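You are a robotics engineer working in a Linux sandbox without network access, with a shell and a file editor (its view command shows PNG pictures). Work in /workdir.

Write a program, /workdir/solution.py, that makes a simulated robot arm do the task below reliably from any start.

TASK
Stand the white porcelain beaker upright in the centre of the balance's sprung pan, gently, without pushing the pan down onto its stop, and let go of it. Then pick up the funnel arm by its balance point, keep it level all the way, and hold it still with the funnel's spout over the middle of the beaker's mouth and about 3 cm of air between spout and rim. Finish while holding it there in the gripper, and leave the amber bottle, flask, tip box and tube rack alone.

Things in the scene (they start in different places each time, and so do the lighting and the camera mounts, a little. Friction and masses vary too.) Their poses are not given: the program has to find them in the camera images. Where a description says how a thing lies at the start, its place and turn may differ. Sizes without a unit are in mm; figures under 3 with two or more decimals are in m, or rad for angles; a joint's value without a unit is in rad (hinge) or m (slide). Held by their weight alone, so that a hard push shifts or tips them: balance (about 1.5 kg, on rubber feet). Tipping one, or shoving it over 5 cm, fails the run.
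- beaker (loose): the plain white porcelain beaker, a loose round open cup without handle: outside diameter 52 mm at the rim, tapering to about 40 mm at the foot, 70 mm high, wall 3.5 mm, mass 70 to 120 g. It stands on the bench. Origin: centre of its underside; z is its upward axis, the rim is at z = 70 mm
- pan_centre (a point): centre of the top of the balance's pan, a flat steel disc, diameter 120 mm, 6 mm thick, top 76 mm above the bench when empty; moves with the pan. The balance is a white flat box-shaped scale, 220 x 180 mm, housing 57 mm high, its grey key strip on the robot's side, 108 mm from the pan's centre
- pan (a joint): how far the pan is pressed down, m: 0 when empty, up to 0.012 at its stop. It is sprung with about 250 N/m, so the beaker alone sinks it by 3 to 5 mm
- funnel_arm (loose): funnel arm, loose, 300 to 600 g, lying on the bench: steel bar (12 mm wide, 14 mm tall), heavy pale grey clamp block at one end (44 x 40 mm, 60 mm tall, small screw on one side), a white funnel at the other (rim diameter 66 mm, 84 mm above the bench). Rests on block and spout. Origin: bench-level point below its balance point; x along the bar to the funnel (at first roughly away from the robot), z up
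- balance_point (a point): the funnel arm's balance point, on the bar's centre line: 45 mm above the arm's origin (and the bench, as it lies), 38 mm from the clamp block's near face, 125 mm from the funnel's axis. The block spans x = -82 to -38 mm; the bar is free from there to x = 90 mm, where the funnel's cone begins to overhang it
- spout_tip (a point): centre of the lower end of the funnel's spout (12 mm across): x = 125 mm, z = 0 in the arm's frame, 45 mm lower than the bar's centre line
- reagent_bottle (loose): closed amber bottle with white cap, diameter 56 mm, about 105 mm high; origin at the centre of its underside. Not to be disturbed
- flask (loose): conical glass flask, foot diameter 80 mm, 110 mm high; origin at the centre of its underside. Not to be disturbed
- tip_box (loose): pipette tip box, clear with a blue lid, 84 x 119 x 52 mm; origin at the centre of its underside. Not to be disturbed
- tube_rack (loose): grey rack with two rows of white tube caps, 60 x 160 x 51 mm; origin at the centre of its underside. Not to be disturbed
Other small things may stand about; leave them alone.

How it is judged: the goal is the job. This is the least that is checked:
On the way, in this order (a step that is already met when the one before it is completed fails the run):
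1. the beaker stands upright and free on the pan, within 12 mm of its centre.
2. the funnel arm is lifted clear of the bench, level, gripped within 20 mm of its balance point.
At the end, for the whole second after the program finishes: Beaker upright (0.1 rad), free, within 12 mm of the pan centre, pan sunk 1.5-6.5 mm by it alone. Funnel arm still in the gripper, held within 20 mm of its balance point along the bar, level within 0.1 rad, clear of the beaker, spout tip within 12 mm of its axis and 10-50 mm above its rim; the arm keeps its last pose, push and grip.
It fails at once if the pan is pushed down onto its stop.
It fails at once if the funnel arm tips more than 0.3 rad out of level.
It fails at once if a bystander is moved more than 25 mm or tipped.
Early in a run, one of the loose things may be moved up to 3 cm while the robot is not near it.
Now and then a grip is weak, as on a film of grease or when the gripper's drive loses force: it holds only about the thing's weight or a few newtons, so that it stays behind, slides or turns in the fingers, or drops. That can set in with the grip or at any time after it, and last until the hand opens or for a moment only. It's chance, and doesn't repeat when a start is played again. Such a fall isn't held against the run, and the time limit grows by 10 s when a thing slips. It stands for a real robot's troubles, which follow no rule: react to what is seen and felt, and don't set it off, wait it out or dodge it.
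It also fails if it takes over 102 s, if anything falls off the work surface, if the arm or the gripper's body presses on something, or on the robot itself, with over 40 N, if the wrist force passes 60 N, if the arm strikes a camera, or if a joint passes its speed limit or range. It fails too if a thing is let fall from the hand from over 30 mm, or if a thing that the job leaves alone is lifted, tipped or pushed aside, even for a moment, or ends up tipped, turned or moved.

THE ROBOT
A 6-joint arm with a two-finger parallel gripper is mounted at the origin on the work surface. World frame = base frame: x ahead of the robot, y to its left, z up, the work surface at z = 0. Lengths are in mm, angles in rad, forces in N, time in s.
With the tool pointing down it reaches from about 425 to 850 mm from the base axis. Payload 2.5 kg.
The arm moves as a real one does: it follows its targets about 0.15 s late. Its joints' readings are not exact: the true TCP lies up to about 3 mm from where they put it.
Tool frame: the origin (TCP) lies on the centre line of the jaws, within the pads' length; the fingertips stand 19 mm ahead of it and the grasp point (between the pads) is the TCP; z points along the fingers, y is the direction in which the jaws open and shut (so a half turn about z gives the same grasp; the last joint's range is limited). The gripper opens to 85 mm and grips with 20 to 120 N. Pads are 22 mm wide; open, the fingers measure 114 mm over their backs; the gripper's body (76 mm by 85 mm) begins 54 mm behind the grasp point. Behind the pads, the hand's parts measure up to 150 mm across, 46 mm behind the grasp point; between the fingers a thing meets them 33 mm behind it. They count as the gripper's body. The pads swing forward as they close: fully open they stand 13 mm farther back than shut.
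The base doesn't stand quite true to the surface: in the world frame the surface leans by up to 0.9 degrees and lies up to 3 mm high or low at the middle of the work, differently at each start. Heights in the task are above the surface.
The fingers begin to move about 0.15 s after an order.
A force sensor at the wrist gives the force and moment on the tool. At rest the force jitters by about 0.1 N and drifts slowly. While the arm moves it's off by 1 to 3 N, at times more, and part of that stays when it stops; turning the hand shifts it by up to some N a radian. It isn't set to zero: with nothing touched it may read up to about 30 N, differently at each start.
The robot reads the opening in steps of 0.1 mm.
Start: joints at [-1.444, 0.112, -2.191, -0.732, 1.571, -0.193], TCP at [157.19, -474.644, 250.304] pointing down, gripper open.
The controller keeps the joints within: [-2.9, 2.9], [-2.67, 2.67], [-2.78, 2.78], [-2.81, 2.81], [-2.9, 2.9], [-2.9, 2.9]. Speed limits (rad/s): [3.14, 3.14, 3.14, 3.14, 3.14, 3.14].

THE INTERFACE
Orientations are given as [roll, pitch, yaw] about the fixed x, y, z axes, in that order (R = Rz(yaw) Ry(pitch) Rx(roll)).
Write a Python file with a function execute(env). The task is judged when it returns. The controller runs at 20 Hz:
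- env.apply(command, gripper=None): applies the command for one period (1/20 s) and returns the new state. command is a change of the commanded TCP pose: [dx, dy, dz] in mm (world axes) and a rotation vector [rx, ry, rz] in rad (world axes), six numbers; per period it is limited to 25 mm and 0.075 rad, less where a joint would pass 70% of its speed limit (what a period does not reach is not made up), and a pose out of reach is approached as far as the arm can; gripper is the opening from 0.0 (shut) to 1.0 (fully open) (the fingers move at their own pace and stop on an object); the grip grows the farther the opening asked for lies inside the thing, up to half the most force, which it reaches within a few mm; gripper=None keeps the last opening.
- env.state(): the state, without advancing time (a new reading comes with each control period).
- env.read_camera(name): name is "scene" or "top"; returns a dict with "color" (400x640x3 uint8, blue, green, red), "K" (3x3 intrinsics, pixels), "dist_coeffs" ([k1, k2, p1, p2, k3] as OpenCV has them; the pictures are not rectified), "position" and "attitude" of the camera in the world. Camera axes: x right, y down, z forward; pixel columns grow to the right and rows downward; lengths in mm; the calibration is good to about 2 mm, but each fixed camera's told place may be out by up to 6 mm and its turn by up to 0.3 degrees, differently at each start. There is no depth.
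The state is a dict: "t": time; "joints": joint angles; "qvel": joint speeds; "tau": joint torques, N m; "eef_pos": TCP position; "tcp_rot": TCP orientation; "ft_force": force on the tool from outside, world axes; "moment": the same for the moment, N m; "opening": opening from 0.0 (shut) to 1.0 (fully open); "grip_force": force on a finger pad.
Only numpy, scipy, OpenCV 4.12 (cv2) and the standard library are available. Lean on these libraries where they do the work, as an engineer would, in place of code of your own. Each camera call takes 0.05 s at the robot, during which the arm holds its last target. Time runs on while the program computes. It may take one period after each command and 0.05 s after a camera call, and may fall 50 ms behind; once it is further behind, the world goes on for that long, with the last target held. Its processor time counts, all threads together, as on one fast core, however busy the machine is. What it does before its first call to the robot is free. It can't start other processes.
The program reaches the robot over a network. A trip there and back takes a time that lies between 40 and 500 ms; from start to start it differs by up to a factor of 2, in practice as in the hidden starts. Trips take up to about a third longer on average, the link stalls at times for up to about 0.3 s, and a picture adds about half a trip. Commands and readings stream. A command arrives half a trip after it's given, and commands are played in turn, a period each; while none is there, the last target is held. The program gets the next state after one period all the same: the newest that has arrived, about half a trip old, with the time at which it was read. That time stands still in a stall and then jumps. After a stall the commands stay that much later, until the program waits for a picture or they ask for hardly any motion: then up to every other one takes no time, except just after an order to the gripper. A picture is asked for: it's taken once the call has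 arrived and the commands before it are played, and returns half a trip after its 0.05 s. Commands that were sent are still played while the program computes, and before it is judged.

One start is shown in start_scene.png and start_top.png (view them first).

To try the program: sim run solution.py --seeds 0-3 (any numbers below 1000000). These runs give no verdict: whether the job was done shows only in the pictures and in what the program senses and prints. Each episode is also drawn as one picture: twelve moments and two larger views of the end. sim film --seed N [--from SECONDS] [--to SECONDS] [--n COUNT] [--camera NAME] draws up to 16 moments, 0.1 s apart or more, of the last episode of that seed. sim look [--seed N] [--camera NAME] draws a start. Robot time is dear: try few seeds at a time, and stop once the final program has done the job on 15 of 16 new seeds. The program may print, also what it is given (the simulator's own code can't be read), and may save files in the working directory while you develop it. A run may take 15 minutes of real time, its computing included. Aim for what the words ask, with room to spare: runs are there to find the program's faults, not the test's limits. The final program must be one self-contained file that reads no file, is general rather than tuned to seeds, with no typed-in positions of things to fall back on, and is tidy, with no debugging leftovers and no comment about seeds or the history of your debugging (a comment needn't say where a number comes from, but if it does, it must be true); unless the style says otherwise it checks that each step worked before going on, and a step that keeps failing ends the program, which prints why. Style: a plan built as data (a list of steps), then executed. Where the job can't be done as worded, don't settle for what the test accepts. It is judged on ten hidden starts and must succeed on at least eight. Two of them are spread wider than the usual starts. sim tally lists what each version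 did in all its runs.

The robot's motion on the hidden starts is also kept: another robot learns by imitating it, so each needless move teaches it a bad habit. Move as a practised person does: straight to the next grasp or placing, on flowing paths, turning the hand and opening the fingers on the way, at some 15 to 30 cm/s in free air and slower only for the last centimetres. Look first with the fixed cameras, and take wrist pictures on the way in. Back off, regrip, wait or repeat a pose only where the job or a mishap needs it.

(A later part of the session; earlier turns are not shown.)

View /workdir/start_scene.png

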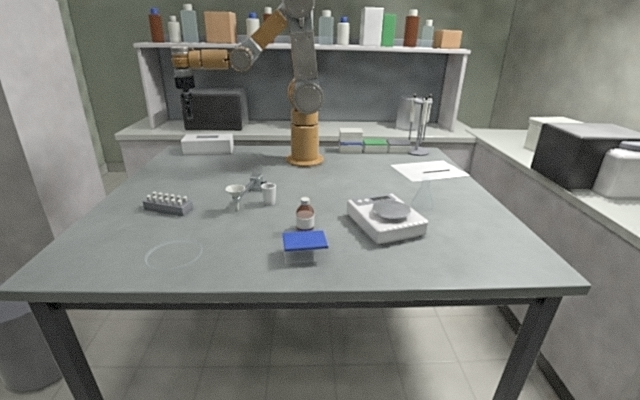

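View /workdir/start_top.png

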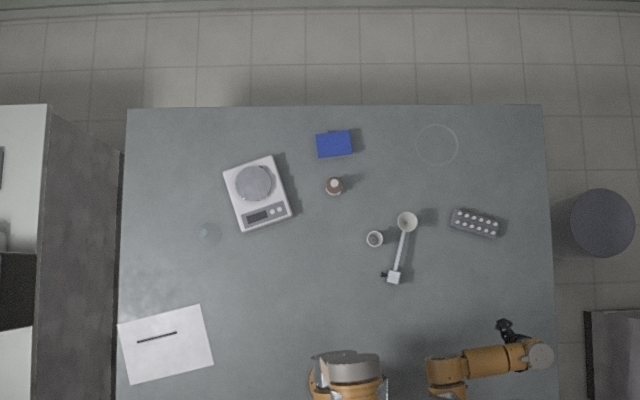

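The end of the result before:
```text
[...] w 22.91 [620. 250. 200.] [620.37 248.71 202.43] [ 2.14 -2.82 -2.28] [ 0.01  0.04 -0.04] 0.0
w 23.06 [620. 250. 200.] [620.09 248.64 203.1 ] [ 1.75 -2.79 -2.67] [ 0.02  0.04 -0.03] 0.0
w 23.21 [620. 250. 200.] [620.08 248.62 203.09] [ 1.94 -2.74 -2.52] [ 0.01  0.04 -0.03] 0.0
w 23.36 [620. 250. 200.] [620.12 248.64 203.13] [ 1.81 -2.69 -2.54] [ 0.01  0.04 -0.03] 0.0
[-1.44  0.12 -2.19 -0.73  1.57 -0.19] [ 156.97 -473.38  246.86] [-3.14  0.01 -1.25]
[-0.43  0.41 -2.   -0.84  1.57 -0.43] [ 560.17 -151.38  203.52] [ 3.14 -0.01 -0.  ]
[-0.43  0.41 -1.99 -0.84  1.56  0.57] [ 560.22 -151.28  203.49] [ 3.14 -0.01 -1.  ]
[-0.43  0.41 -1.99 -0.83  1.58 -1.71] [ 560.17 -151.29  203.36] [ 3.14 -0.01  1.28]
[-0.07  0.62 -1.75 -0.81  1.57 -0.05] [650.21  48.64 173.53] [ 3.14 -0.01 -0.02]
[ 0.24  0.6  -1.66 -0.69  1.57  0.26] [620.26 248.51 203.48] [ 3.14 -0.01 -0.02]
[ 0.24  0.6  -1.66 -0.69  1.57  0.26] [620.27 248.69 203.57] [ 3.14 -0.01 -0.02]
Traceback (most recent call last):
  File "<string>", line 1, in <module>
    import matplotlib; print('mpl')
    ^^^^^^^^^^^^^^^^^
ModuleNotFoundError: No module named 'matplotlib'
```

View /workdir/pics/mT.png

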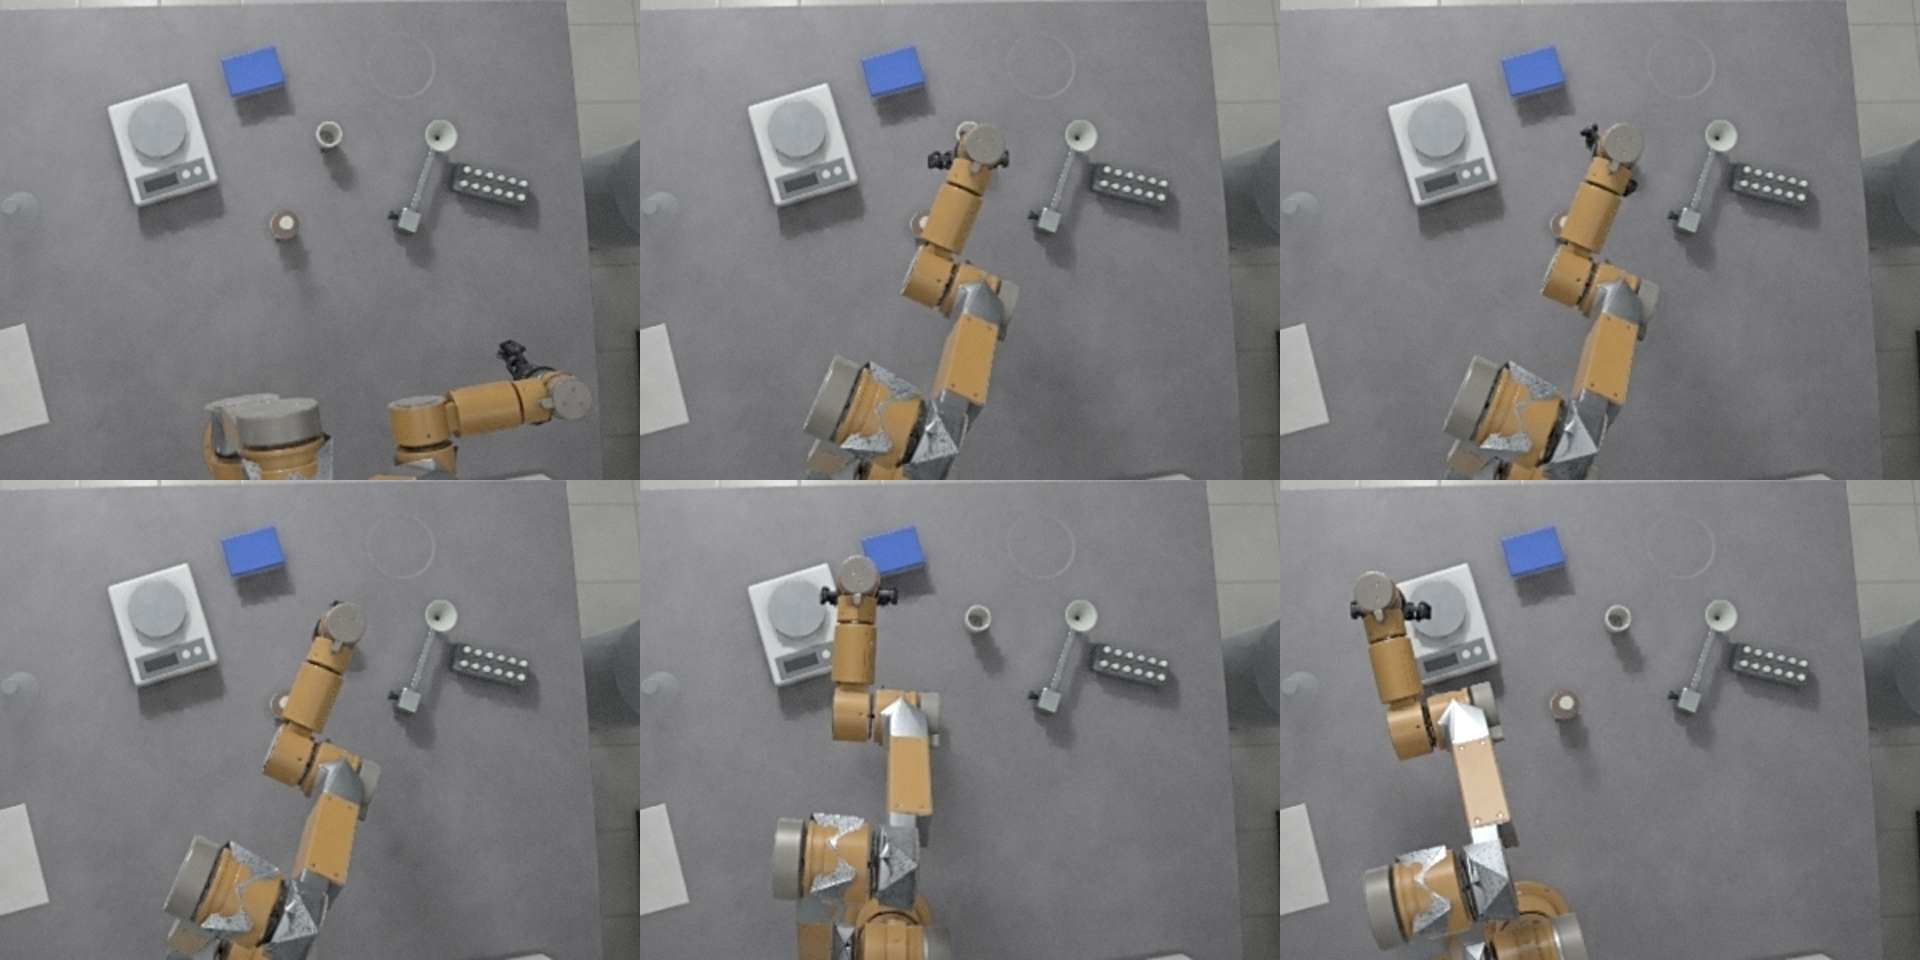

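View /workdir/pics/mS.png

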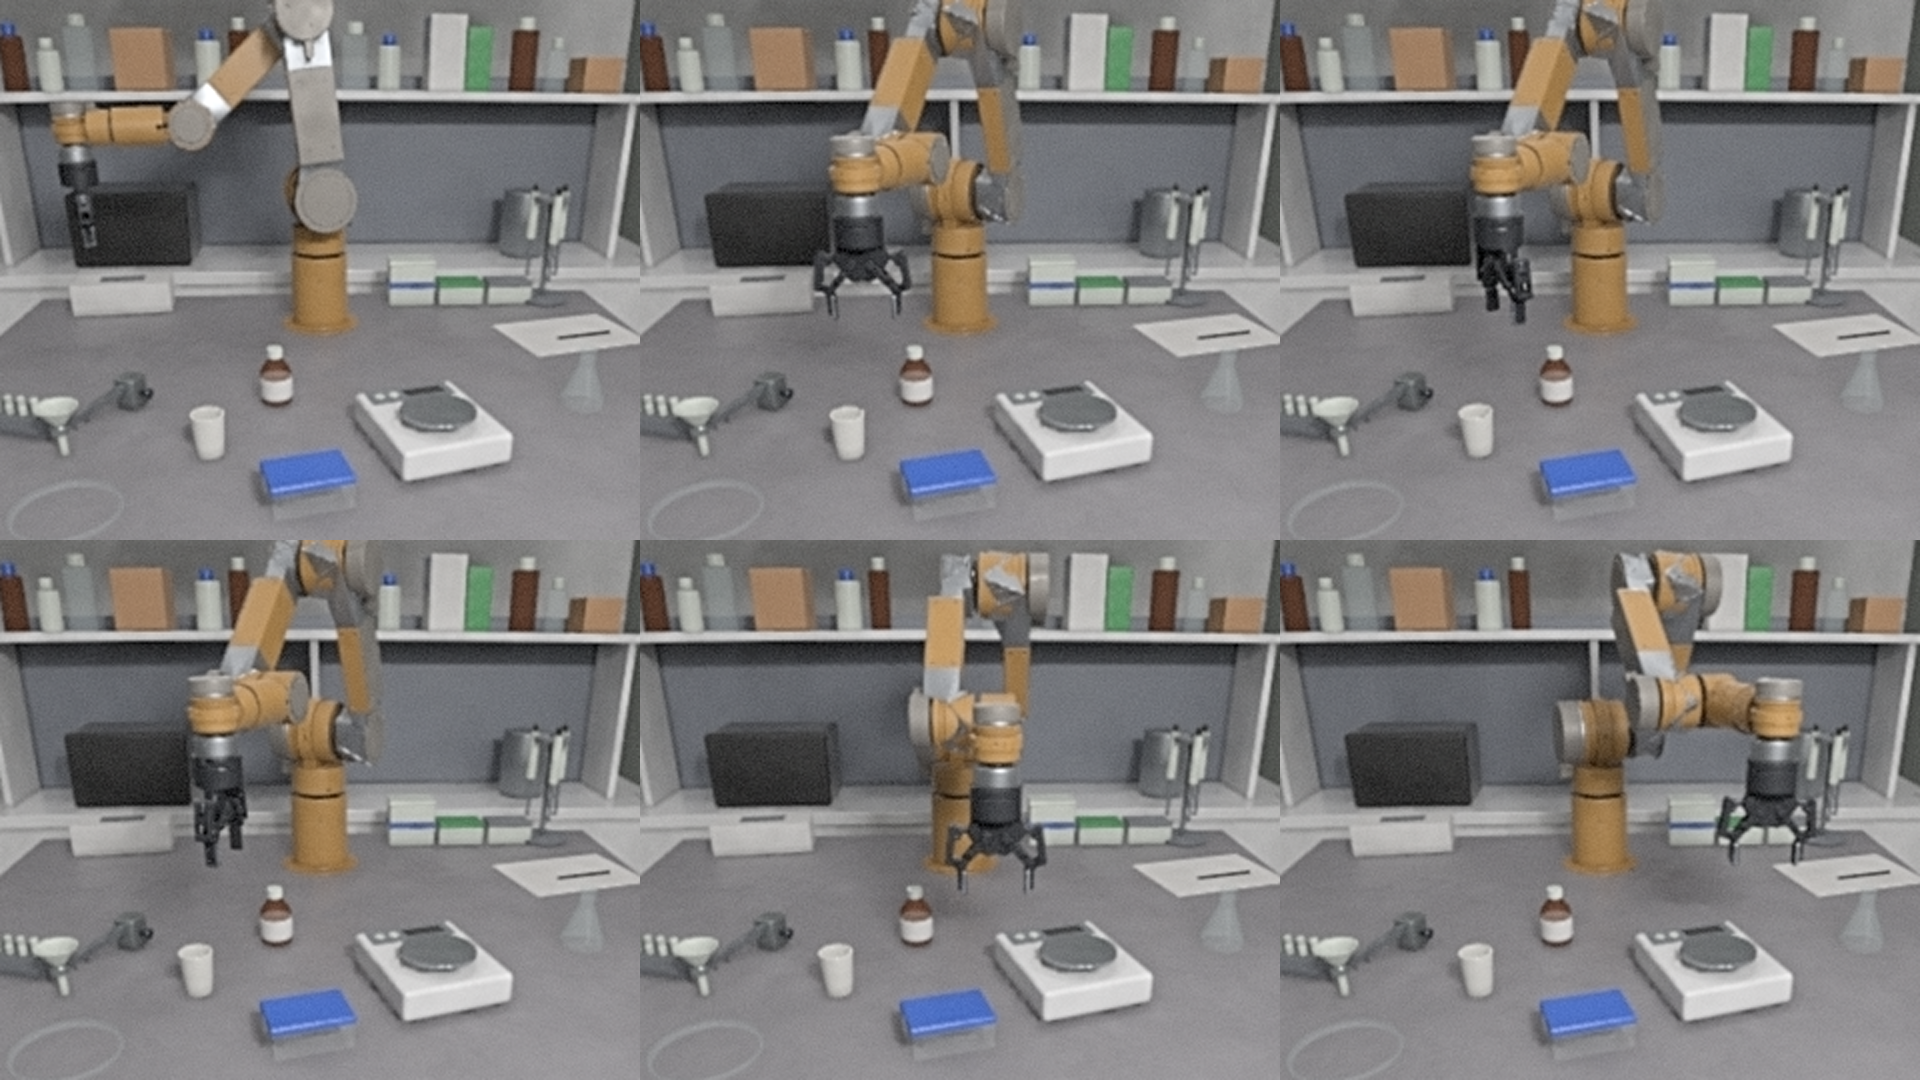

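```bash
cd /workdir; cat > dev/z.py <<'E'
import pickle,cv2,numpy as np
from scipy.spatial.transform import Rotation as Rot
def proj(c,P):
    R=Rot.from_euler('xyz',c['attitude']).as_matrix()
    return cv2.projectPoints((np.array(P,float).reshape(-1,3)-c['position'])@R,np.zeros(3),np.zeros(3),c['K'],c['dist_coeffs'])[0].reshape(-1,2)
B={0:(276,128),1:(386,132),2:(322,143),3:(363,128),4:(371,105),5:(360,180),6:(346,146),7:(390,137),8:(305,197),9:(292,186),10:(351,159),11:(355,171)}
F={0:(369,162),1:(484,132),2:(368,111),3:(436,131),4:(404,153),5:(459,125),6:(386,152),7:(431,169),8:(401,134),9:(404,138),10:(433,114),11:(471,177)}
rows=[[],[],[],[]]
for k in range(12):
    d=pickle.load(open(f'data/g{k}.pkl','rb')); im=d['top'][0]['color']
    u,v=[int(a/1.4) for a in B[k]]; u+=110;v+=90
    rows[0].append(cv2.resize(im[v-16:v+16,u-16:u+16],(160,160),interpolation=cv2.INTER_CUBIC))
    u,v=[int(a/1.4) for a in F[k]]; u+=110;v+=90
    rows[1].append(cv2.resize(im[v-16:v+80,u-24:u+40],(320,480),interpolation=cv2.INTER_CUBIC))
    u,v=proj(d['top'][0],d['state']['eef_pos']+[0,0,290])[0].astype(int)
    rows[2].append(cv2.resize(cv2.getRectSubPix(im,(53,53),(float(u),float(v))),(160,160),interpolation=cv2.INTER_CUBIC))
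cv2.imwrite('pics/z.png',np.vstack([np.hstack(rows[0]),np.hstack(rows[1][:6]),np.hstack(rows[1][6:]),np.hstack(rows[2])]))
L=[]
for k in (0,2,3,6,8,11):
    d=pickle.load(open(f'data/g{k}.pkl','rb')); im=d['scene'][0]['color']
    L.append(cv2.resize(im[160:260,180:440],None,fx=3.7,fy=3.7,interpolation=cv2.INTER_CUBIC))
for k in (1,3):
    d=pickle.load(open(f'data/g{k}.pkl','rb')); im=d['top'][0]['color']
    L.append(cv2.resize(im[140:240,180:440],None,fx=3.7,fy=3.7,interpolation=cv2.INTER_CUBIC))
cv2.imwrite('pics/z2.png',np.vstack([np.hstack(L[i:i+2]) for i in range(0,8,2)]))
E
python3 dev/z.py
```

View /workdir/pics/z.png

View /workdir/pics/z2.png

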